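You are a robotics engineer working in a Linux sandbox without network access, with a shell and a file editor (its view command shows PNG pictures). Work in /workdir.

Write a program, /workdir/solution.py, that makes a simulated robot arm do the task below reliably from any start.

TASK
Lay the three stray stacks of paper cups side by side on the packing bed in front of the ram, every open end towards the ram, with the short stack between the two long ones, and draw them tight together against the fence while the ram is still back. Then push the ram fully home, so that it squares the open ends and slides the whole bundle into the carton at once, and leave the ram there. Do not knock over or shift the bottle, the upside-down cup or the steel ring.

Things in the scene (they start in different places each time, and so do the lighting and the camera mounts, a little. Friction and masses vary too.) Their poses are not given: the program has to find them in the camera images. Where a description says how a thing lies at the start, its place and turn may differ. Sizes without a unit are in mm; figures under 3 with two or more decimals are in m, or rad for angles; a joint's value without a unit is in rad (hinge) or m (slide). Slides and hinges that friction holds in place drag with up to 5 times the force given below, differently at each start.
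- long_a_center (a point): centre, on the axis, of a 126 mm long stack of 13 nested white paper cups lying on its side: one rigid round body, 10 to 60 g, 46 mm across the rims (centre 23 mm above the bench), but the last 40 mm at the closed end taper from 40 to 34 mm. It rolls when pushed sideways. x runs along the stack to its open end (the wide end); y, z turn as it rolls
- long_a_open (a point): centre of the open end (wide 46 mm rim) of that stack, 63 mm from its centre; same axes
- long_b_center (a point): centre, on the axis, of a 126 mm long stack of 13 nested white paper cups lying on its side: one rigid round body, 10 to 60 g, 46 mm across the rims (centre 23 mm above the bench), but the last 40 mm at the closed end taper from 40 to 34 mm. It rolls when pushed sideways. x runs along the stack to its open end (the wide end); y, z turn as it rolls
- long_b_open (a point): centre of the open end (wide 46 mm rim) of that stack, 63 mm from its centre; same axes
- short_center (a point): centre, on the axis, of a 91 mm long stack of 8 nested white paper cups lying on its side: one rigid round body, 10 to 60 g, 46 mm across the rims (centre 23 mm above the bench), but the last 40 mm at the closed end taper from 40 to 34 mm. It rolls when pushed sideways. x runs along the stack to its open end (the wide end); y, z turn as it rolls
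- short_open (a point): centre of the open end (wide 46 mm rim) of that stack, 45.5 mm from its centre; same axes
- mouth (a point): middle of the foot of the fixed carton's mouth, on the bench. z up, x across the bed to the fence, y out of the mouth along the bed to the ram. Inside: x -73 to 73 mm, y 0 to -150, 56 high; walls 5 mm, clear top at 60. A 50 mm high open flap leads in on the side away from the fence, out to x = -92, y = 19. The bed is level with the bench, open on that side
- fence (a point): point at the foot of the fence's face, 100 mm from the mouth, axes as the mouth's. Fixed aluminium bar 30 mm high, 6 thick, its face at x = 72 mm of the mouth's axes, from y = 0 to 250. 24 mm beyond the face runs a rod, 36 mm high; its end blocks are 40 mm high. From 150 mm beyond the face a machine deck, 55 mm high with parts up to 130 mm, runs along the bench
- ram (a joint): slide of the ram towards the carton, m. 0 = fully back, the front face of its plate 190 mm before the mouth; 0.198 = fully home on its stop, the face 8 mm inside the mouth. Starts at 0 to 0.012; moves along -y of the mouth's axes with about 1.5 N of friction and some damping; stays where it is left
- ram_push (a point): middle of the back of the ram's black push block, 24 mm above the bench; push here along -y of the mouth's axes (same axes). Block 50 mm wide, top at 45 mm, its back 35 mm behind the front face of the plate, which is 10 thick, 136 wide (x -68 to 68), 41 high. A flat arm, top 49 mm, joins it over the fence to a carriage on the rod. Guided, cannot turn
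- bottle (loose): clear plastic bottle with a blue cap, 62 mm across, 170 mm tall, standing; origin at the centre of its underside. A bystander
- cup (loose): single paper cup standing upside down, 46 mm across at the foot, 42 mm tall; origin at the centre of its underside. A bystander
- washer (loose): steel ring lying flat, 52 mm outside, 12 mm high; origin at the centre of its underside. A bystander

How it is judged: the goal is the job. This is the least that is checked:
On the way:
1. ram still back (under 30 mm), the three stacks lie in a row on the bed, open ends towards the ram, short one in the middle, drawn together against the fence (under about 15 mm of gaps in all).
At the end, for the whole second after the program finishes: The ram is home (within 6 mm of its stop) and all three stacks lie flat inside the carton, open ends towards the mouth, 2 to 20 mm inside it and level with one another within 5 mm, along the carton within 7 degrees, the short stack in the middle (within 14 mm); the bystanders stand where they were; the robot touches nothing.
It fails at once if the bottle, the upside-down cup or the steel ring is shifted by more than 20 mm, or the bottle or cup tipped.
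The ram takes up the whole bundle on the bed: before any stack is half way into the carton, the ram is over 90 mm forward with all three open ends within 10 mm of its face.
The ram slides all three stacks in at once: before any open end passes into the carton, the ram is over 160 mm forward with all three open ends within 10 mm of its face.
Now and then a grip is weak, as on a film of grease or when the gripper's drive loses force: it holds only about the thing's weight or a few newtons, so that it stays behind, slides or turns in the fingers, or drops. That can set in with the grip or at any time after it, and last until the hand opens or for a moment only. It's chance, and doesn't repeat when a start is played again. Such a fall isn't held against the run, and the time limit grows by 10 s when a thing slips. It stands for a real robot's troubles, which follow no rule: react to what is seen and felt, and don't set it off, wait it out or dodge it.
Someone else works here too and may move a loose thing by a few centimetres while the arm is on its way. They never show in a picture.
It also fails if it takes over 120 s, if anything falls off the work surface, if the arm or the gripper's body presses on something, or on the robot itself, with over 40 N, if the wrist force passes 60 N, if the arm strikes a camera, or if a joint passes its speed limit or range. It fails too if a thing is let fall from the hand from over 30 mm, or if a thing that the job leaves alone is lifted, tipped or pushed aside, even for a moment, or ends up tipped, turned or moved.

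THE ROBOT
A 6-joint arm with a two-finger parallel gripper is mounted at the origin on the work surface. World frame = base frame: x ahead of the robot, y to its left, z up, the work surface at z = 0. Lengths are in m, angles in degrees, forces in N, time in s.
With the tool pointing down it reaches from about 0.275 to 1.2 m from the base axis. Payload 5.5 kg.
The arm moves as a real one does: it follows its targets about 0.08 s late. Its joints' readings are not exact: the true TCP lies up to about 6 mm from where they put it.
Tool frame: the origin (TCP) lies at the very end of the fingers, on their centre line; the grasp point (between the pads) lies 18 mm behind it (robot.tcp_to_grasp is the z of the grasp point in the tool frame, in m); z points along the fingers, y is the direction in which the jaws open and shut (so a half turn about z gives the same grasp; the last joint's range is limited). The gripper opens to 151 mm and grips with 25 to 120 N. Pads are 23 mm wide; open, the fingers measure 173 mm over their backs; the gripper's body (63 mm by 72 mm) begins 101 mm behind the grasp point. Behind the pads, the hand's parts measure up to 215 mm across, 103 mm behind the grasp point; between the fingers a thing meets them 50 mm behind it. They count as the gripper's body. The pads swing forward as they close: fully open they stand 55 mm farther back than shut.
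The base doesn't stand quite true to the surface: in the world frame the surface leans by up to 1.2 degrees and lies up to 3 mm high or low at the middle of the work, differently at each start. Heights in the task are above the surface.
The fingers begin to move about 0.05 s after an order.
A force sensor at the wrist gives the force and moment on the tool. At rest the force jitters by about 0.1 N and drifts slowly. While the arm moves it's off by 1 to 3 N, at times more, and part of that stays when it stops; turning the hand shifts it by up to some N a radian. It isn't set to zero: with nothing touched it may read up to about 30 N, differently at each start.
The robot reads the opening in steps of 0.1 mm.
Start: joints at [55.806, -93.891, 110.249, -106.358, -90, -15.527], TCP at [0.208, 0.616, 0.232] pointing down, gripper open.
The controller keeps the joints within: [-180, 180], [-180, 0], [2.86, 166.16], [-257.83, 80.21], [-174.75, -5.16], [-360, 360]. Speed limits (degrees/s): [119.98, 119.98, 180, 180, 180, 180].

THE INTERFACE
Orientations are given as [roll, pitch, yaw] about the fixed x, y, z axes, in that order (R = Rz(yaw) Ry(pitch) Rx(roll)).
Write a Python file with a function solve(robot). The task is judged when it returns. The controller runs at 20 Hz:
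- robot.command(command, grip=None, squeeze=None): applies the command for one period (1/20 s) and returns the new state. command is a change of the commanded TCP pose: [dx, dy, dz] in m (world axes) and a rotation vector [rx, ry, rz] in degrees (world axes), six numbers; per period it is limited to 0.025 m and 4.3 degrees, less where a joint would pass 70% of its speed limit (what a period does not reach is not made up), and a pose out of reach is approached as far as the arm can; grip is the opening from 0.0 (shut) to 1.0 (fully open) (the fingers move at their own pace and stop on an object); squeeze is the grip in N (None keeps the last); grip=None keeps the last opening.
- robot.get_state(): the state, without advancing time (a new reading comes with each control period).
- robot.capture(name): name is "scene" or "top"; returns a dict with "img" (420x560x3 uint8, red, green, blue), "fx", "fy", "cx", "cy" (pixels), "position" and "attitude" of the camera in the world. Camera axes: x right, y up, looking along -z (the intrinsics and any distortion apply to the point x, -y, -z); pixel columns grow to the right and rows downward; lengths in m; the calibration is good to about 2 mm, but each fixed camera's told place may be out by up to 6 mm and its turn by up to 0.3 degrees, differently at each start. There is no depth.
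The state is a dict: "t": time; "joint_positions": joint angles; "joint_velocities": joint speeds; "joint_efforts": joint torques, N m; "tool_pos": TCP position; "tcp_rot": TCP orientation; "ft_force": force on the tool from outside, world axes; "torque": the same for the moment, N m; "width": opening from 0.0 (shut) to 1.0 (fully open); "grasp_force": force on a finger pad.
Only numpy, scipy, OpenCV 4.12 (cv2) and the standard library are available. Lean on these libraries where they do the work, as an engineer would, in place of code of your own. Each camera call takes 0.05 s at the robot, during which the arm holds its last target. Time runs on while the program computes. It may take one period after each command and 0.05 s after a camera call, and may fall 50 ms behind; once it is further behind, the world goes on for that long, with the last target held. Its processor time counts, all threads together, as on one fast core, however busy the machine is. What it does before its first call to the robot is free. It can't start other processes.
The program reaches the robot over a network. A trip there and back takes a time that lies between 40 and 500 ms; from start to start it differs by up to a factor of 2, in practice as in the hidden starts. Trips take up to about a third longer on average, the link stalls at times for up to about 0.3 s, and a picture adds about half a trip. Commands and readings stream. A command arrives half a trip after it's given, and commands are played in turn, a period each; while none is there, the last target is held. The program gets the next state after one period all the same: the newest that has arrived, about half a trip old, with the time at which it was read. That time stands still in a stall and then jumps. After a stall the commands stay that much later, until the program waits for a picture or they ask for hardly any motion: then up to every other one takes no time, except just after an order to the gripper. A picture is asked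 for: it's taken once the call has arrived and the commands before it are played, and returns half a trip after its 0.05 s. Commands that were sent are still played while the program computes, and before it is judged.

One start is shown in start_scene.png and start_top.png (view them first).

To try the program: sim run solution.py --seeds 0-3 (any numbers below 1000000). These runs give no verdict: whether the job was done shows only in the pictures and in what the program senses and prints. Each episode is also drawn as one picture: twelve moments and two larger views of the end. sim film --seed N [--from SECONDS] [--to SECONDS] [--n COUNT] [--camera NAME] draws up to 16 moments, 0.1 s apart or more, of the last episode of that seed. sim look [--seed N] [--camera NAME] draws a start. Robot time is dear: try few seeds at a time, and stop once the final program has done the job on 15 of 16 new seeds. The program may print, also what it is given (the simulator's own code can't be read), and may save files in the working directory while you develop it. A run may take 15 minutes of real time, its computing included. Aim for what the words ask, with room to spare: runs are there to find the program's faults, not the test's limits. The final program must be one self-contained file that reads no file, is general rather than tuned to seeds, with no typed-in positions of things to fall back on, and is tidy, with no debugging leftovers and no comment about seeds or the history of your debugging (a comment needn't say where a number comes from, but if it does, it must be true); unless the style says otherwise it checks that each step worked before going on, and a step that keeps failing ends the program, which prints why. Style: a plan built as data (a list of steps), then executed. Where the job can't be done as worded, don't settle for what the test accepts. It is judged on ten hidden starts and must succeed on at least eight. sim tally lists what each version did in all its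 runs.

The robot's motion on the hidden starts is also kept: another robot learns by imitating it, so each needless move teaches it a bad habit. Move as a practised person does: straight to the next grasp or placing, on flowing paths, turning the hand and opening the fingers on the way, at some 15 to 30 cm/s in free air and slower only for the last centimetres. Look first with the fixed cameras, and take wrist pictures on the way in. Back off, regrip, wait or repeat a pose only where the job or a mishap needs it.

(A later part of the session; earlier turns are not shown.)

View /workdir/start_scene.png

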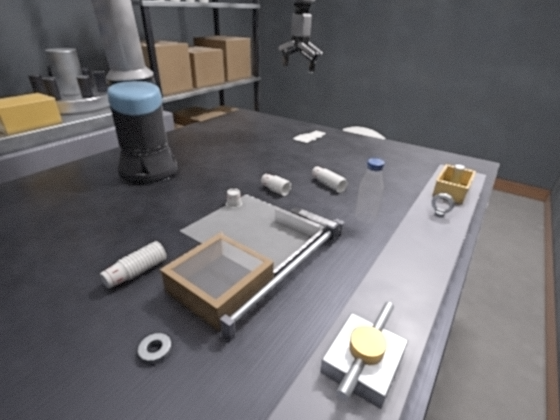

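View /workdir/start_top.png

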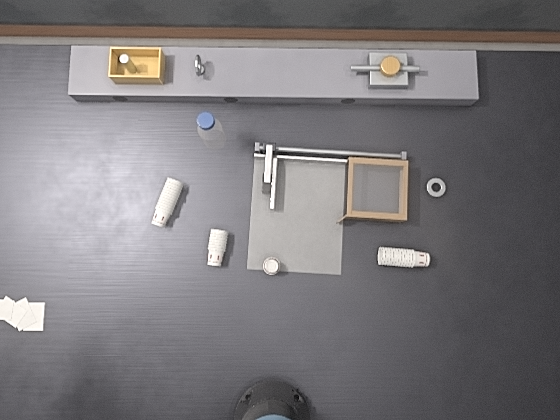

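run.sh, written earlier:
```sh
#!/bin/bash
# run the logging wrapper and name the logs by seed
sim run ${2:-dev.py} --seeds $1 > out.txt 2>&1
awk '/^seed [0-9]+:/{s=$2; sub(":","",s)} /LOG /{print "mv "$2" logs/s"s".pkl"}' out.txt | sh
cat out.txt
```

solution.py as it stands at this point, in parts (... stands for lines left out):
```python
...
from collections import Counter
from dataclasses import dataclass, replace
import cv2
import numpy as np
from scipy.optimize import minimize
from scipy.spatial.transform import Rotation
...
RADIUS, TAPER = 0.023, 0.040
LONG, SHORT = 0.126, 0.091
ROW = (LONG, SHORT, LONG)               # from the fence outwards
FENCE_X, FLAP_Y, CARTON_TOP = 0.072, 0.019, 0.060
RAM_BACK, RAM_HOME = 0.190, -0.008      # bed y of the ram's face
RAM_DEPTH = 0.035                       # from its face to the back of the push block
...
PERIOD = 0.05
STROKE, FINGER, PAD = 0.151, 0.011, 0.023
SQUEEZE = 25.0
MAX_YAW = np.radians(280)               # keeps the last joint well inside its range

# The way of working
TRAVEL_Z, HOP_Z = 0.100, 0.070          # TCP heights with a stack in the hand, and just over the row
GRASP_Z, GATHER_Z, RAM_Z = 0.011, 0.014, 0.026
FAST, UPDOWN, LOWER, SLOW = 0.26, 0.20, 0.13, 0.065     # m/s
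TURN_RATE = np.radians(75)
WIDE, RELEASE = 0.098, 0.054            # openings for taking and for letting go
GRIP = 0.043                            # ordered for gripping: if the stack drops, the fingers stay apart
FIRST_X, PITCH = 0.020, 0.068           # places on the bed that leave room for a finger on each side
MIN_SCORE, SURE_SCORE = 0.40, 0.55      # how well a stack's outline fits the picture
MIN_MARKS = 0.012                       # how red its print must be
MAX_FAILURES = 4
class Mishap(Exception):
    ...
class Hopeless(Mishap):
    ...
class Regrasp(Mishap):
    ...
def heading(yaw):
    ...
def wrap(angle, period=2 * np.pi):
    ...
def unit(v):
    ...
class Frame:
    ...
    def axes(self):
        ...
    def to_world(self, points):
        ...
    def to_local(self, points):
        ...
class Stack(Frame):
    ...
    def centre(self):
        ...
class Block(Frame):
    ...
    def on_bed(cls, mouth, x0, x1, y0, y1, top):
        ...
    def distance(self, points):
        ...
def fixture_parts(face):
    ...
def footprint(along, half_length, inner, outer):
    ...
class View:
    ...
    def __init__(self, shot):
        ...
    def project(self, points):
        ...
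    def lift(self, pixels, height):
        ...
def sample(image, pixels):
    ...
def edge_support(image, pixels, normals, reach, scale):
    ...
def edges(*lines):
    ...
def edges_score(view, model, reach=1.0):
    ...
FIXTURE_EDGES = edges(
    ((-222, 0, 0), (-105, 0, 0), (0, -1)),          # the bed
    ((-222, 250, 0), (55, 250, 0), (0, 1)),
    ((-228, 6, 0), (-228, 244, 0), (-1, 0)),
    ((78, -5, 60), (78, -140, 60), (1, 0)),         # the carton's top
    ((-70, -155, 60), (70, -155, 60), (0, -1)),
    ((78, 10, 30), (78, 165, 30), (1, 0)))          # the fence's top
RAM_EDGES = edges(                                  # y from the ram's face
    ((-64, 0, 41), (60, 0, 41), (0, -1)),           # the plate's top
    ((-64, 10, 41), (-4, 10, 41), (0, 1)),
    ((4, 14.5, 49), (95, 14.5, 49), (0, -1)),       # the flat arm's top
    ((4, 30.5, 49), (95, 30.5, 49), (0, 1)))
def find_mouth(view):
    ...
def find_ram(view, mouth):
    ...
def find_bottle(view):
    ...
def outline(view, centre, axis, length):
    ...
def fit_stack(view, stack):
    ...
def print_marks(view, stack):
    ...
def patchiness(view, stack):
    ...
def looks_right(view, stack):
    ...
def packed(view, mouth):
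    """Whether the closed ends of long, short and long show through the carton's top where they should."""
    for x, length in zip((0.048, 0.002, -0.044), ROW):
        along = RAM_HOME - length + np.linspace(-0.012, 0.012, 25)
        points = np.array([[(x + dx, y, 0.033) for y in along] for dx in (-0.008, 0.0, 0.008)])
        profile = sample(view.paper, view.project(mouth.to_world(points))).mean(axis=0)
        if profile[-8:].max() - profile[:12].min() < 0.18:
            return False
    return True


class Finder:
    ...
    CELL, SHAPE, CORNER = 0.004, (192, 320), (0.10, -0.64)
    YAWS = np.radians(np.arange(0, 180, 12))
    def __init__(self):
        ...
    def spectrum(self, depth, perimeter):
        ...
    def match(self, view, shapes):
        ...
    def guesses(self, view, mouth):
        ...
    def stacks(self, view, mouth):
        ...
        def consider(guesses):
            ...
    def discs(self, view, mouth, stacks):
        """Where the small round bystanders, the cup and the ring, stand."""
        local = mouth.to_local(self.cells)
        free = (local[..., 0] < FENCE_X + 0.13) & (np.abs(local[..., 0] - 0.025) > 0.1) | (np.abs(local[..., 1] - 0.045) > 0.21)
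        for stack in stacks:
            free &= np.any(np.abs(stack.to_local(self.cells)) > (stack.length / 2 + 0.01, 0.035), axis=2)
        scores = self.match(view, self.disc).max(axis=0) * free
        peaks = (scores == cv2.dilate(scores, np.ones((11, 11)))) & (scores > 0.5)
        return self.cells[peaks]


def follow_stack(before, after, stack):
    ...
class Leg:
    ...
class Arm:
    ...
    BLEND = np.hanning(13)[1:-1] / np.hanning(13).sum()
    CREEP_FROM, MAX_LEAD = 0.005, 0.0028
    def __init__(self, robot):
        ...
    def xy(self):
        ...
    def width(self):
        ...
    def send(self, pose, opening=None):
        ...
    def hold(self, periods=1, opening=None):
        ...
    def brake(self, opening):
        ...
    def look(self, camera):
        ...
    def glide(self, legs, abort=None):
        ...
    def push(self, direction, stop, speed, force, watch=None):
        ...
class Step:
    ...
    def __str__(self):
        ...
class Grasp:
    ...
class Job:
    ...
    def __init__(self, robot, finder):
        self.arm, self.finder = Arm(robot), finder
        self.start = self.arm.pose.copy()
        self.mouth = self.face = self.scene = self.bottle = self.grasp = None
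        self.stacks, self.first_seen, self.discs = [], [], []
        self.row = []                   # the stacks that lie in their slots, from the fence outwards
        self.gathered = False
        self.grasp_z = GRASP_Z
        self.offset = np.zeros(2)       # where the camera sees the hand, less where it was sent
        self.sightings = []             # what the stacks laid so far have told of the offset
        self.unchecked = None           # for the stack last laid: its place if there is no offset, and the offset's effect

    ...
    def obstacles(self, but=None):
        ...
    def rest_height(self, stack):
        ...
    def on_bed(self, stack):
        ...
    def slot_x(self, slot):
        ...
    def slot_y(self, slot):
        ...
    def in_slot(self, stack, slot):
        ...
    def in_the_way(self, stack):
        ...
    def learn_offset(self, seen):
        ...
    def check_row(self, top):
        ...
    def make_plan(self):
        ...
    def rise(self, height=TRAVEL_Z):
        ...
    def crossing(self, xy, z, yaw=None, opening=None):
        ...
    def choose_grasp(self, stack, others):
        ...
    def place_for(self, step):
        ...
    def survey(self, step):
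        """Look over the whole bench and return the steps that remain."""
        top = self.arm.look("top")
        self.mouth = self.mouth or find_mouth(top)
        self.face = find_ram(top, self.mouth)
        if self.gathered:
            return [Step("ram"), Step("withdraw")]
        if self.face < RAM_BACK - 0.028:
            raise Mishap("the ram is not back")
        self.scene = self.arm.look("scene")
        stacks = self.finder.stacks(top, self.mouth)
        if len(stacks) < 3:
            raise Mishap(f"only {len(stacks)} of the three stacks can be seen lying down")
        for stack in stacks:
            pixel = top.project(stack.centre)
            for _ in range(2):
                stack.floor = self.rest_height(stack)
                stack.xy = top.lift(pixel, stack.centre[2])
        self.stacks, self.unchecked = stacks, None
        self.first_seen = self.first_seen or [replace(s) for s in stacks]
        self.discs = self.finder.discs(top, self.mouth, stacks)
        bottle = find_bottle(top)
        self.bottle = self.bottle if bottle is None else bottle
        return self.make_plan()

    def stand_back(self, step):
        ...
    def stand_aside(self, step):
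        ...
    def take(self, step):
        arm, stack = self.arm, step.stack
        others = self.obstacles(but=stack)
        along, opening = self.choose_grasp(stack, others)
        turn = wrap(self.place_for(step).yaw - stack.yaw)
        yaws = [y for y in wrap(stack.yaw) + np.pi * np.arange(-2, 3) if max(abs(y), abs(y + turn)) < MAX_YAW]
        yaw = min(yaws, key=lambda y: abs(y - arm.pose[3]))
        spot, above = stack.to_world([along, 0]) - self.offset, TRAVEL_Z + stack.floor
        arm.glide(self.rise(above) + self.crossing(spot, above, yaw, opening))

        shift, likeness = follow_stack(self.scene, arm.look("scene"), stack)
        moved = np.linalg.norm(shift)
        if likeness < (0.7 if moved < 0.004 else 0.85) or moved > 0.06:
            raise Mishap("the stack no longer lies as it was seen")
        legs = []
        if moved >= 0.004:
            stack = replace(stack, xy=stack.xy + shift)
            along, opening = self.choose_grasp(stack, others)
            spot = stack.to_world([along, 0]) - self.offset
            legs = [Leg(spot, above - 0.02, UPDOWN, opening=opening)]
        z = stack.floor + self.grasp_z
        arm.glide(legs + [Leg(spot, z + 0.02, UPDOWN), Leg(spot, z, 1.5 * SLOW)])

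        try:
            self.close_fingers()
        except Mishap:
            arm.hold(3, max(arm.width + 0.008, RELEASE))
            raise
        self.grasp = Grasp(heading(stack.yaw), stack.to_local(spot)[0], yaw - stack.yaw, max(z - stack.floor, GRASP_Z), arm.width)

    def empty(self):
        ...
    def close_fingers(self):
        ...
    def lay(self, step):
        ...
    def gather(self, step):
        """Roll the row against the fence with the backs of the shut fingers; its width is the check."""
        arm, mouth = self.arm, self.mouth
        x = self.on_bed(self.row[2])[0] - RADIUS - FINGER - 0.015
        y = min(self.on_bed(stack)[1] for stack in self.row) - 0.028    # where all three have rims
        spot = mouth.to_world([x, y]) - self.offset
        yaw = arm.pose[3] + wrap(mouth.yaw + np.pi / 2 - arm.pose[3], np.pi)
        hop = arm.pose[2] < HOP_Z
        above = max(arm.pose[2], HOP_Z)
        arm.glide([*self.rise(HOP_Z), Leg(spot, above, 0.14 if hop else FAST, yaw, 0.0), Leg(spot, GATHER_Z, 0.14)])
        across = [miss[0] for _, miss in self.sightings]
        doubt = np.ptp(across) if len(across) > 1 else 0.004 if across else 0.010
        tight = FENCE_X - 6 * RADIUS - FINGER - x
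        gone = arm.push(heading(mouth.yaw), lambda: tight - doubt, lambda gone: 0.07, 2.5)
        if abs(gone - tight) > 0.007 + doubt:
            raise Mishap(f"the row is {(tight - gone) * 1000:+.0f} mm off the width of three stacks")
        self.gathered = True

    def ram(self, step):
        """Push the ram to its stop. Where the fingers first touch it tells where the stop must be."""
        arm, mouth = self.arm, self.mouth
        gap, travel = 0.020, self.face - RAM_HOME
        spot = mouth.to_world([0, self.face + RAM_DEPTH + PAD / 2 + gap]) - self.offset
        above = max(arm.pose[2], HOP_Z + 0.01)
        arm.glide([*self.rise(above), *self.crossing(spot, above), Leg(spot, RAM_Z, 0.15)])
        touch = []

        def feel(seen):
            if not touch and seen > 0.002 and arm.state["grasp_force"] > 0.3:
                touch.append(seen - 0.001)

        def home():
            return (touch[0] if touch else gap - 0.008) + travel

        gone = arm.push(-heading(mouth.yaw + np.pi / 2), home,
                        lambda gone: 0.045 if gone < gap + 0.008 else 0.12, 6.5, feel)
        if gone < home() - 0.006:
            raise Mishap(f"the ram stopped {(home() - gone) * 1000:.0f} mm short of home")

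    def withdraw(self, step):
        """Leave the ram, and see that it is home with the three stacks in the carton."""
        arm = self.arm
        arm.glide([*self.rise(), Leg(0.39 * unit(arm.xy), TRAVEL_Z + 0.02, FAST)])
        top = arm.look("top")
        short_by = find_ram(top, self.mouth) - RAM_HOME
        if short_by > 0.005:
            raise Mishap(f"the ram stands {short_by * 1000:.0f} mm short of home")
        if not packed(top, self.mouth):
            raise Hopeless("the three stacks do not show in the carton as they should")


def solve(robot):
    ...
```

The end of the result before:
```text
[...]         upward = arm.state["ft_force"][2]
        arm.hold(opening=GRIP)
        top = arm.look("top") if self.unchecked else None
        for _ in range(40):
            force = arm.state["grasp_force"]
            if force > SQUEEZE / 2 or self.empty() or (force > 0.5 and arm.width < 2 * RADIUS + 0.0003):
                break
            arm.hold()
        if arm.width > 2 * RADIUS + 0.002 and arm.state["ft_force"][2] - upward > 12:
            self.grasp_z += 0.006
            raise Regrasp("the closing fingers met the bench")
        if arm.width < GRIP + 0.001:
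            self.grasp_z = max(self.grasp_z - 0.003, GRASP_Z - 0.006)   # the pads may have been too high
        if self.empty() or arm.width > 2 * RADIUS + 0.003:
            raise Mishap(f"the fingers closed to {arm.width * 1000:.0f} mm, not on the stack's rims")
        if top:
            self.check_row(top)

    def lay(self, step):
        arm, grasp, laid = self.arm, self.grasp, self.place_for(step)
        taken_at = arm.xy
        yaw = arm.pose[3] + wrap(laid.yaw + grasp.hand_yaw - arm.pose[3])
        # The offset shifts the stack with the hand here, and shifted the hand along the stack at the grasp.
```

```bash
cd /workdir; python3 - <<'E'
s=open('solution.py').read()
def rep(a,b):
    global s
    assert s.count(a)==1,(s.count(a),a); s=s.replace(a,b)
rep("profile[:12].min() < 0.18","profile[:12].min() < 0.12")
rep('''        free = (local[..., 0] < FENCE_X + 0.13) & (np.abs(local[..., 0] - 0.025) > 0.1) | (np.abs(local[..., 1] - 0.045) > 0.21)
''','''        on_fixture = np.all(np.abs(local - (0.025, 0.045)) < (0.10, 0.21), axis=2)
        free = (local[..., 0] < FENCE_X + 0.13) & ~on_fixture
''')
rep("        self.discs = self.finder.discs(top, self.mouth, stacks)\n","        self.discs.extend(self.finder.discs(top, self.mouth, stacks))\n")
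rep("# for the stack last laid: its place if there is no offset, and the offset's effect","# the stack last laid: its place but for the offset, and the offset's effect")
rep('''        self.grasp = Grasp(heading(stack.yaw), stack.to_local(spot)[0], yaw - stack.yaw, max(z - stack.floor, GRASP_Z), arm.width)
''','''        self.grasp = Grasp(heading(stack.yaw), stack.to_local(spot)[0], yaw - stack.yaw,
                           max(z - stack.floor, GRASP_Z), arm.width)
''')
rep("0.26, 0.20, 0.13, 0.065","0.26, 0.20, 0.14, 0.065")
rep("Leg(spot, above, 0.14 if hop else FAST, yaw, 0.0), Leg(spot, GATHER_Z, 0.14)]","Leg(spot, above, 0.15 if hop else FAST, yaw, 0.0), Leg(spot, GATHER_Z, LOWER)]")
rep("Leg(spot, RAM_Z, 0.15)","Leg(spot, RAM_Z, LOWER)")
rep('''        across = [miss[0] for _, miss in self.sightings]
''','''        # The less the sightings tell of the offset across the bed, the sooner the hand slows down.
        across = [miss[0] for _, miss in self.sightings]
''')
rep("Leg(0.39 * unit(arm.xy), TRAVEL_Z + 0.02, FAST)","Leg(0.39 * unit(arm.xy), TRAVEL_Z, FAST)")
open('solution.py','w').write(s)
E
awk 'length>120{print FILENAME": "FNR": "length}' solution.py; sed -n '795,900p' solution.py; sim run solution.py --seeds 100-107
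```

```text
        if top:
            self.check_row(top)

    def lay(self, step):
        arm, grasp, laid = self.arm, self.grasp, self.place_for(step)
        taken_at = arm.xy
        yaw = arm.pose[3] + wrap(laid.yaw + grasp.hand_yaw - arm.pose[3])
        # The offset shifts the stack with the hand here, and shifted the hand along the stack at the grasp.
        effect = np.eye(2) - np.outer(heading(laid.yaw), grasp.axis)
        unshifted = laid.xy - effect @ self.offset
        spot = unshifted + grasp.along * heading(laid.yaw)

        # The grip eases for the last two centimetres, so that the bed can push the stack up between the pads.
        eased = min(grasp.width + 0.0007, 2 * RADIUS - 0.0003)
        legs = [Leg(taken_at, TRAVEL_Z + step.stack.floor / 2, UPDOWN), *self.crossing(spot, TRAVEL_Z, yaw),
                Leg(spot, grasp.z + 0.020, LOWER), Leg(spot, grasp.z - 0.002, SLOW, opening=eased)]
        if not arm.glide(legs, abort=self.empty):
            stayed = np.linalg.norm(arm.state["tool_pos"][:2] - taken_at) < 0.005
            arm.brake(RELEASE)
            raise Regrasp("the stack stayed behind") if stayed else Mishap("the stack slipped from the fingers")
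        arm.hold(3, RELEASE)
        self.stacks[self.stacks.index(step.stack)] = laid
        if step.slot is not None:
            self.row.append(laid)
            self.unchecked = (unshifted, effect)

    def gather(self, step):
        """Roll the row against the fence with the backs of the shut fingers; its width is the check."""
        arm, mouth = self.arm, self.mouth
        x = self.on_bed(self.row[2])[0] - RADIUS - FINGER - 0.015
        y = min(self.on_bed(stack)[1] for stack in self.row) - 0.028    # where all three have rims
        spot = mouth.to_world([x, y]) - self.offset
        yaw = arm.pose[3] + wrap(mouth.yaw + np.pi / 2 - arm.pose[3], np.pi)
        hop = arm.pose[2] < HOP_Z
        above = max(arm.pose[2], HOP_Z)
        arm.glide([*self.rise(HOP_Z), Leg(spot, above, 0.15 if hop else FAST, yaw, 0.0), Leg(spot, GATHER_Z, LOWER)])
        # The less the sightings tell of the offset across the bed, the sooner the hand slows down.
        across = [miss[0] for _, miss in self.sightings]
        doubt = np.ptp(across) if len(across) > 1 else 0.004 if across else 0.010
        tight = FENCE_X - 6 * RADIUS - FINGER - x
        gone = arm.push(heading(mouth.yaw), lambda: tight - doubt, lambda gone: 0.07, 2.5)
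        if abs(gone - tight) > 0.007 + doubt:
            raise Mishap(f"the row is {(tight - gone) * 1000:+.0f} mm off the width of three stacks")
        self.gathered = True

    def ram(self, step):
        """Push the ram to its stop. Where the fingers first touch it tells where the stop must be."""
        arm, mouth = self.arm, self.mouth
        gap, travel = 0.020, self.face - RAM_HOME
        spot = mouth.to_world([0, self.face + RAM_DEPTH + PAD / 2 + gap]) - self.offset
        above = max(arm.pose[2], HOP_Z + 0.01)
        arm.glide([*self.rise(above), *self.crossing(spot, above), Leg(spot, RAM_Z, LOWER)])
        touch = []

        def feel(seen):
            if not touch and seen > 0.002 and arm.state["grasp_force"] > 0.3:
                touch.append(seen - 0.001)

        def home():
            return (touch[0] if touch else gap - 0.008) + travel

        gone = arm.push(-heading(mouth.yaw + np.pi / 2), home,
                        lambda gone: 0.045 if gone < gap + 0.008 else 0.12, 6.5, feel)
        if gone < home() - 0.006:
            raise Mishap(f"the ram stopped {(home() - gone) * 1000:.0f} mm short of home")

    def withdraw(self, step):
        """Leave the ram, and see that it is home with the three stacks in the carton."""
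        arm = self.arm
        arm.glide([*self.rise(), Leg(0.39 * unit(arm.xy), TRAVEL_Z, FAST)])
        top = arm.look("top")
        short_by = find_ram(top, self.mouth) - RAM_HOME
        if short_by > 0.005:
            raise Mishap(f"the ram stands {short_by * 1000:.0f} mm short of home")
        if not packed(top, self.mouth):
            raise Hopeless("the three stacks do not show in the carton as they should")


def solve(robot):
    cv2.setNumThreads(1)
    job = Job(robot, Finder())
    plan, failures = [Step("survey")], Counter()
    while plan:
        step = plan.pop(0)
        try:
            plan = (getattr(job, step.action)(step) or []) + plan
        except Mishap as why:
            print(f"{job.arm.state['t']:.1f} s, {step}: {why}")
            failures[str(step)] += 1
            if isinstance(why, Hopeless) or failures[str(step)] >= MAX_FAILURES:
                print(f"Giving up at '{step}': {why}.")
                return
            if isinstance(why, Regrasp):
                plan = [replace(step, action="take")] + [step] * (step.action == "lay") + plan
            else:
                plan = [Step("stand_aside" if step.action == "survey" else "stand_back"), Step("survey")]
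    print("Done: the ram is home and the three stacks lie in the carton.")
seed 100: ran (37.78 s, 0.23 s of it while the program computed)
  peaks (forces smoothed over 0.04 s; joint_speed as a share of its limit): {'wrist_N': 28.85, 'joint_speed': 0.48}
  printed:
    Done: the ram is home and the three stacks lie in the carton.
seed 101: ran (37.3 s, 0.17 s of it while the program computed)
  peaks (forces smoothed over 0.04 s; joint_speed as a share of its limit): {'wrist_N': 33.16, 'joint_speed': 0.32}
  printed:
    Done: the ram is home and the three stacks lie in the carton.
seed 102: ran (37.71 s, 0.17 s of it while the program computed)
  peaks (forces smoothed over 0.04 s; joint_speed as a share of its limit): {'wrist_N': 27.24, 'joint_speed': 0.48}
  printed:
    Done: the ram is home and the three stacks lie in the carton.
seed 103: ran (36.97 s, 0.21 s of it while the program computed)
  peaks (forces smoothed over 0.04 s; joint_speed as a share of its limit): {'wrist_N': 30.93, 'joint_speed': 0.36}
  printed:
    Done: the ram is home and the three stacks lie in the carton.
seed 104: ran (36.61 s)
  peaks (forces smoothed over 0.04 s; joint_speed as a share of its limit): {'wrist_N': 29.66, 'joint_speed': 0.28}
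  printed:
    Done: the ram is home and the three stacks lie in the carton.
seed 105: ran (38.45 s, 0.07 s of it while the program computed)
  peaks (forces smoothed over 0.04 s; joint_speed as a share of its limit): {'wrist_N': 32.99, 'joint_speed': 0.36}
  printed:
    Done: the ram is home and the three stacks lie in the carton.
seed 106: ran (37.44 s, 0.14 s of it while the program computed)
  peaks (forces smoothed over 0.04 s; joint_speed as a share of its limit): {'wrist_N': 25.6, 'joint_speed': 0.52}
  printed:
    Done: the ram is home and the three stacks lie in the carton.
seed 107: ran (38.11 s)
  peaks (forces smoothed over 0.04 s; joint_speed as a share of its limit): {'wrist_N': 30.54, 'joint_speed': 0.59}
  printed:
    Done: the ram is home and the three stacks lie in the carton.
seed 100 drawn, picture: /workdir/pics/film_43_100.png
seed 101 drawn, picture: /workdir/pics/film_43_101.png
seed 102 drawn, picture: /workdir/pics/film_43_102.png
seed 103 drawn, picture: /workdir/pics/film_43_103.png
seed 104 drawn, picture: /workdir/pics/film_43_104.png
seed 105 drawn, picture: /workdir/pics/film_43_105.png
seed 106 drawn, picture: /workdir/pics/film_43_106.png
seed 107 drawn, picture: /workdir/pics/film_43_107.png
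8 run
```

```bash
cd /workdir; sim run solution.py --seeds 108-115 | grep -v drawn; python3 - <<'E'
import cv2,glob,dbg
O=[]
for s in range(100,116):
    im=cv2.imread(glob.glob('pics/film_*_%d.png'%s)[0])[675+110:675+340,150:520]
    im=cv2.resize(im,None,fx=1.33,fy=1.33,interpolation=cv2.INTER_CUBIC); cv2.putText(im,str(s),(5,20),0,.7,(0,255,255),2); O.append(im)
dbg.sheet(O,4,'a.png')
E
sim film --seed 105 --from 23 --to 36 --n 16
```

View /workdir/a.png

```text
seed 108: ran (40.12 s, 0.06 s of it while the program computed)
  peaks (forces smoothed over 0.04 s; joint_speed as a share of its limit): {'wrist_N': 25.75, 'joint_speed': 0.32}
  printed:
    13.6 s, lay stack 2: the stack stayed behind
    Done: the ram is home and the three stacks lie in the carton.
seed 109: ran (36.13 s, 0.05 s of it while the program computed)
  peaks (forces smoothed over 0.04 s; joint_speed as a share of its limit): {'wrist_N': 30.6, 'joint_speed': 0.46}
  printed:
    Done: the ram is home and the three stacks lie in the carton.
seed 110: ran (37.81 s, 0.05 s of it while the program computed)
  peaks (forces smoothed over 0.04 s; joint_speed as a share of its limit): {'wrist_N': 28.53, 'joint_speed': 0.35}
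  printed:
    Done: the ram is home and the three stacks lie in the carton.
seed 111: ran (39.18 s, 0.05 s of it while the program computed)
  peaks (forces smoothed over 0.04 s; joint_speed as a share of its limit): {'wrist_N': 30.81, 'joint_speed': 0.54}
  printed:
    Done: the ram is home and the three stacks lie in the carton.
seed 112: ran (46.58 s)
  peaks (forces smoothed over 0.04 s; joint_speed as a share of its limit): {'wrist_N': 30.45, 'joint_speed': 0.58}
  printed:
    14.7 s, lay stack 2: the stack stayed behind
    26.1 s, lay stack 3: the stack stayed behind
    Done: the ram is home and the three stacks lie in the carton.
seed 113: ran (37.13 s)
  peaks (forces smoothed over 0.04 s; joint_speed as a share of its limit): {'wrist_N': 26.34, 'joint_speed': 0.32}
  printed:
    Done: the ram is home and the three stacks lie in the carton.
seed 114: ran (37.78 s)
  peaks (forces smoothed over 0.04 s; joint_speed as a share of its limit): {'wrist_N': 29.44, 'joint_speed': 0.54}
  printed:
    Done: the ram is home and the three stacks lie in the carton.
seed 115: ran (37.69 s)
  peaks (forces smoothed over 0.04 s; joint_speed as a share of its limit): {'wrist_N': 31.96, 'joint_speed': 0.41}
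  printed:
    Done: the ram is home and the three stacks lie in the carton.
8 run
picture: /workdir/pics/part_1_105.png
```

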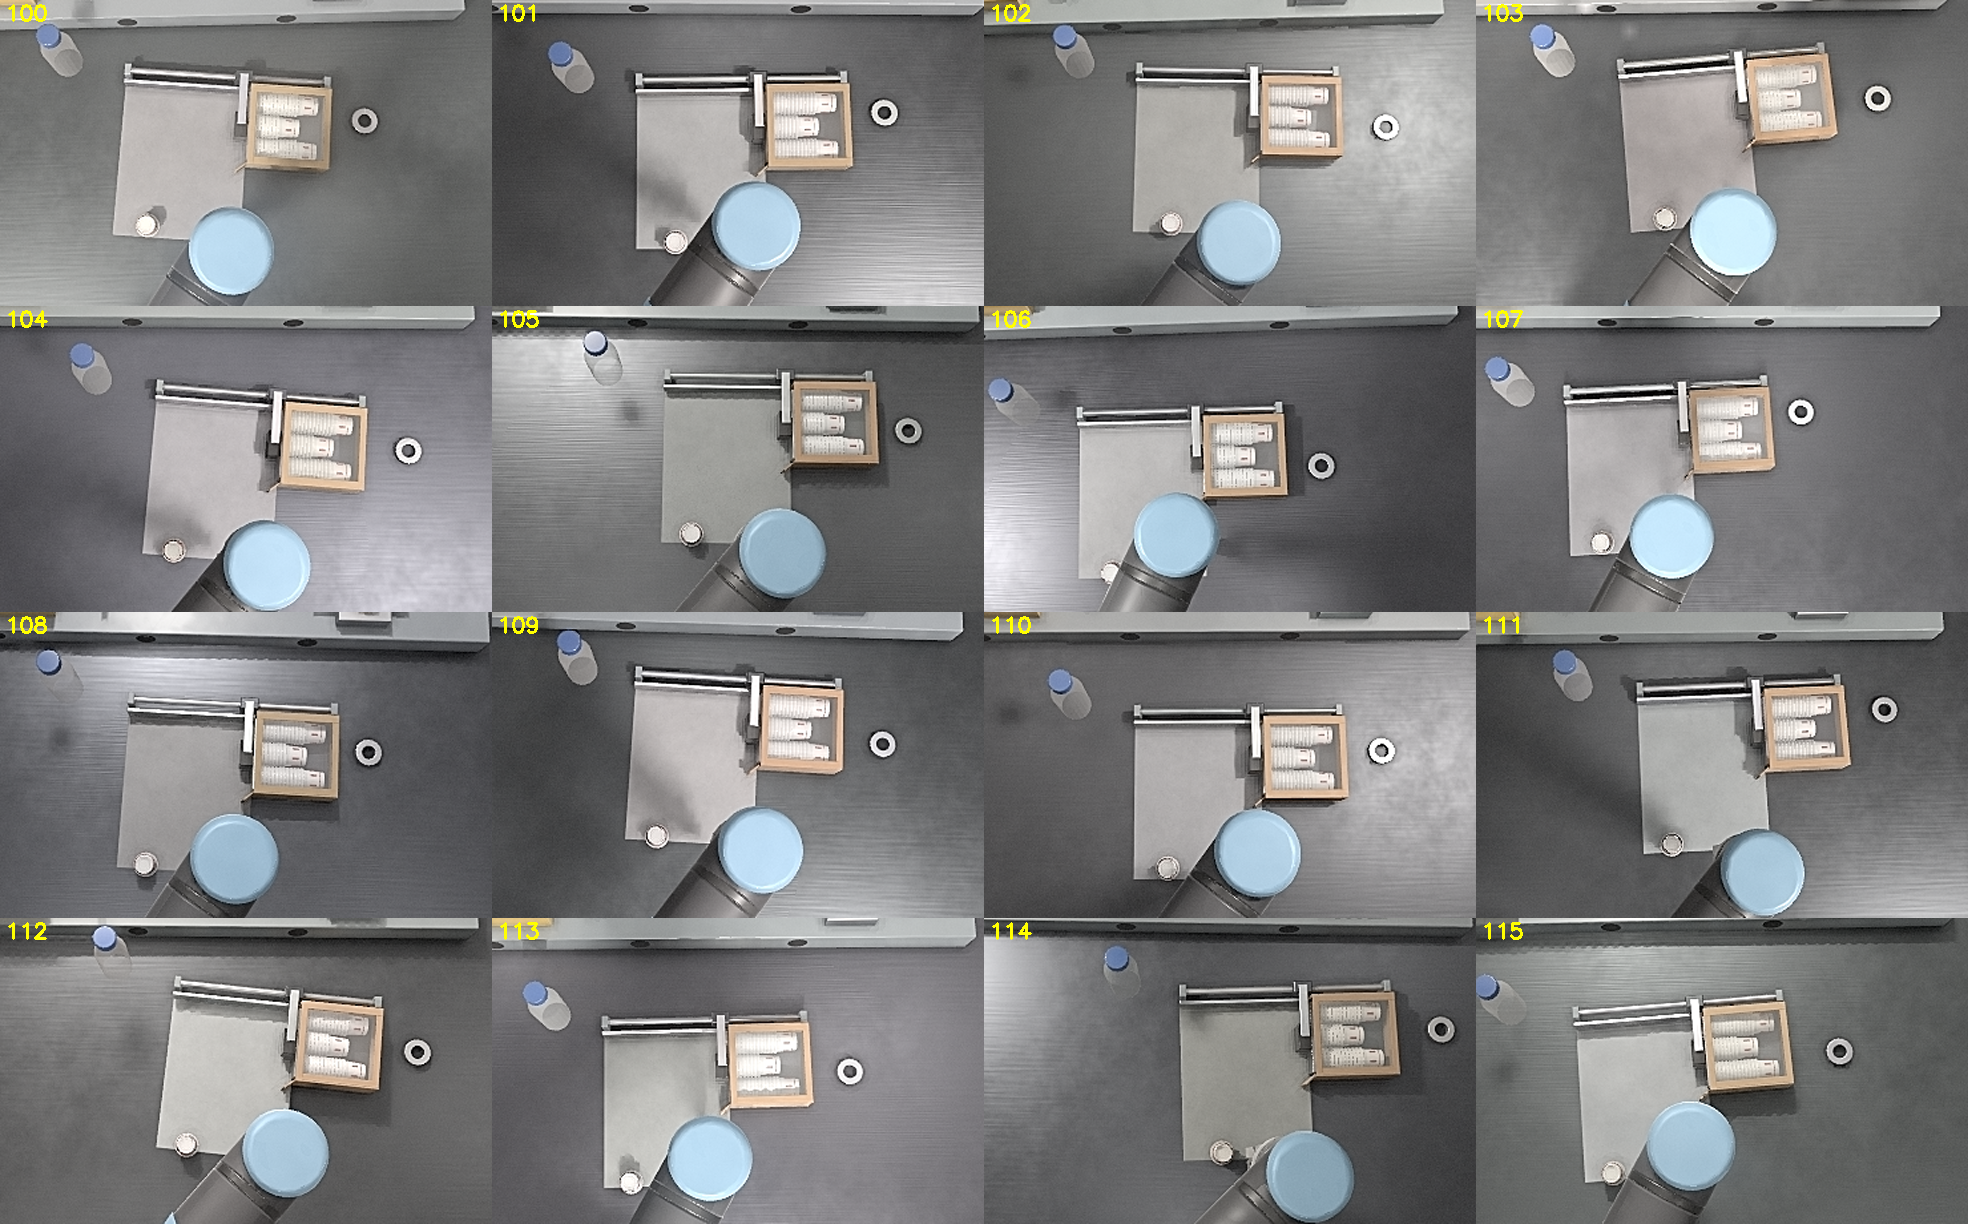

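View /workdir/pics/part_1_105.png

```bash
cd /workdir; sim tally; grep -n "DBG\|seed\|open(" solution.py; mkdir -p dev && mv t*.py e1* p0.py vis.py cap* dbg.py dev*.py plot.py run.sh out.txt solution_dbg.py a.png b.png m*.png looks logs dev/; ls
```

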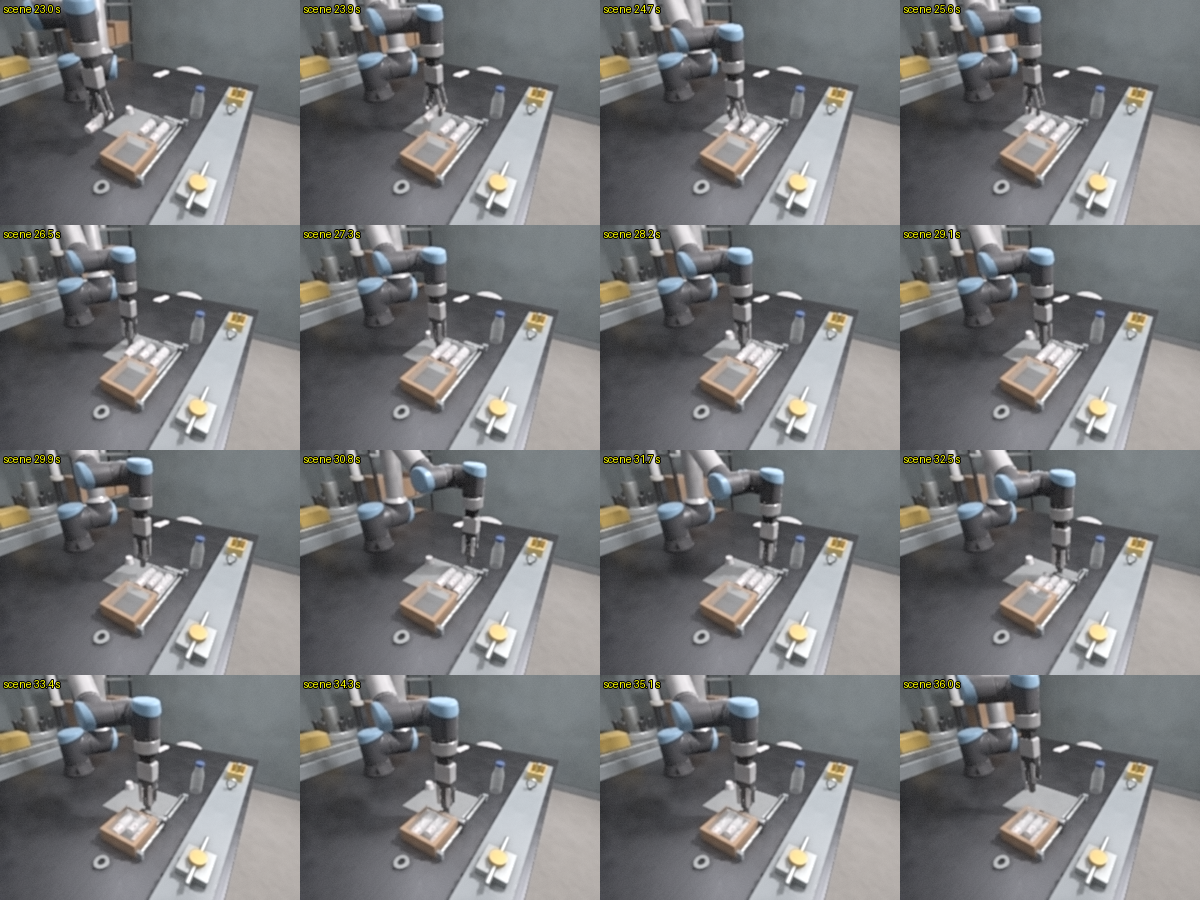

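```text
version 1, cap.py: 1 runs, on seeds 0; peak wrist force 0 N, highest fall 0 mm, largest shift of a thing to be left alone 0 mm
version 2, e1.py: 1 runs, on seeds 0; peak wrist force 62 N, highest fall 0 mm, largest shift of a thing to be left alone 0 mm
version 3, e1.py: 1 runs, on seeds 0; peak wrist force 61 N, highest fall 0 mm, largest shift of a thing to be left alone 0 mm
version 4, e1.py: 1 runs, on seeds 0; peak wrist force 31 N, highest fall 0 mm, largest shift of a thing to be left alone 0 mm
version 5, dev.py: 10 runs, on seeds 0-9; peak wrist force 32 N, highest fall 3 mm, largest shift of a thing to be left alone 0 mm
version 6, dev_gather.py: 3 runs, on seeds 10-11; peak wrist force 30 N, highest fall 0 mm, largest shift of a thing to be left alone 0 mm
version 7, dev_drop.py: 4 runs, on seeds 12-15; peak wrist force 66 N, highest fall 63 mm, largest shift of a thing to be left alone 0 mm
version 8, dev_drop.py: 12 runs, on seeds 12-17,20-22; peak wrist force 33 N, highest fall 73 mm, largest shift of a thing to be left alone 1 mm
version 9, dev_move.py: 2 runs, on seeds 18-19; peak wrist force 26 N, highest fall 1 mm, largest shift of a thing to be left alone 0 mm
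version 10, solution.py as it stands: 16 runs, on seeds 100-115; peak wrist force 33 N, highest fall 0 mm, largest shift of a thing to be left alone 0 mm
dev
pics
solution.py
start_scene.png
start_top.png
```

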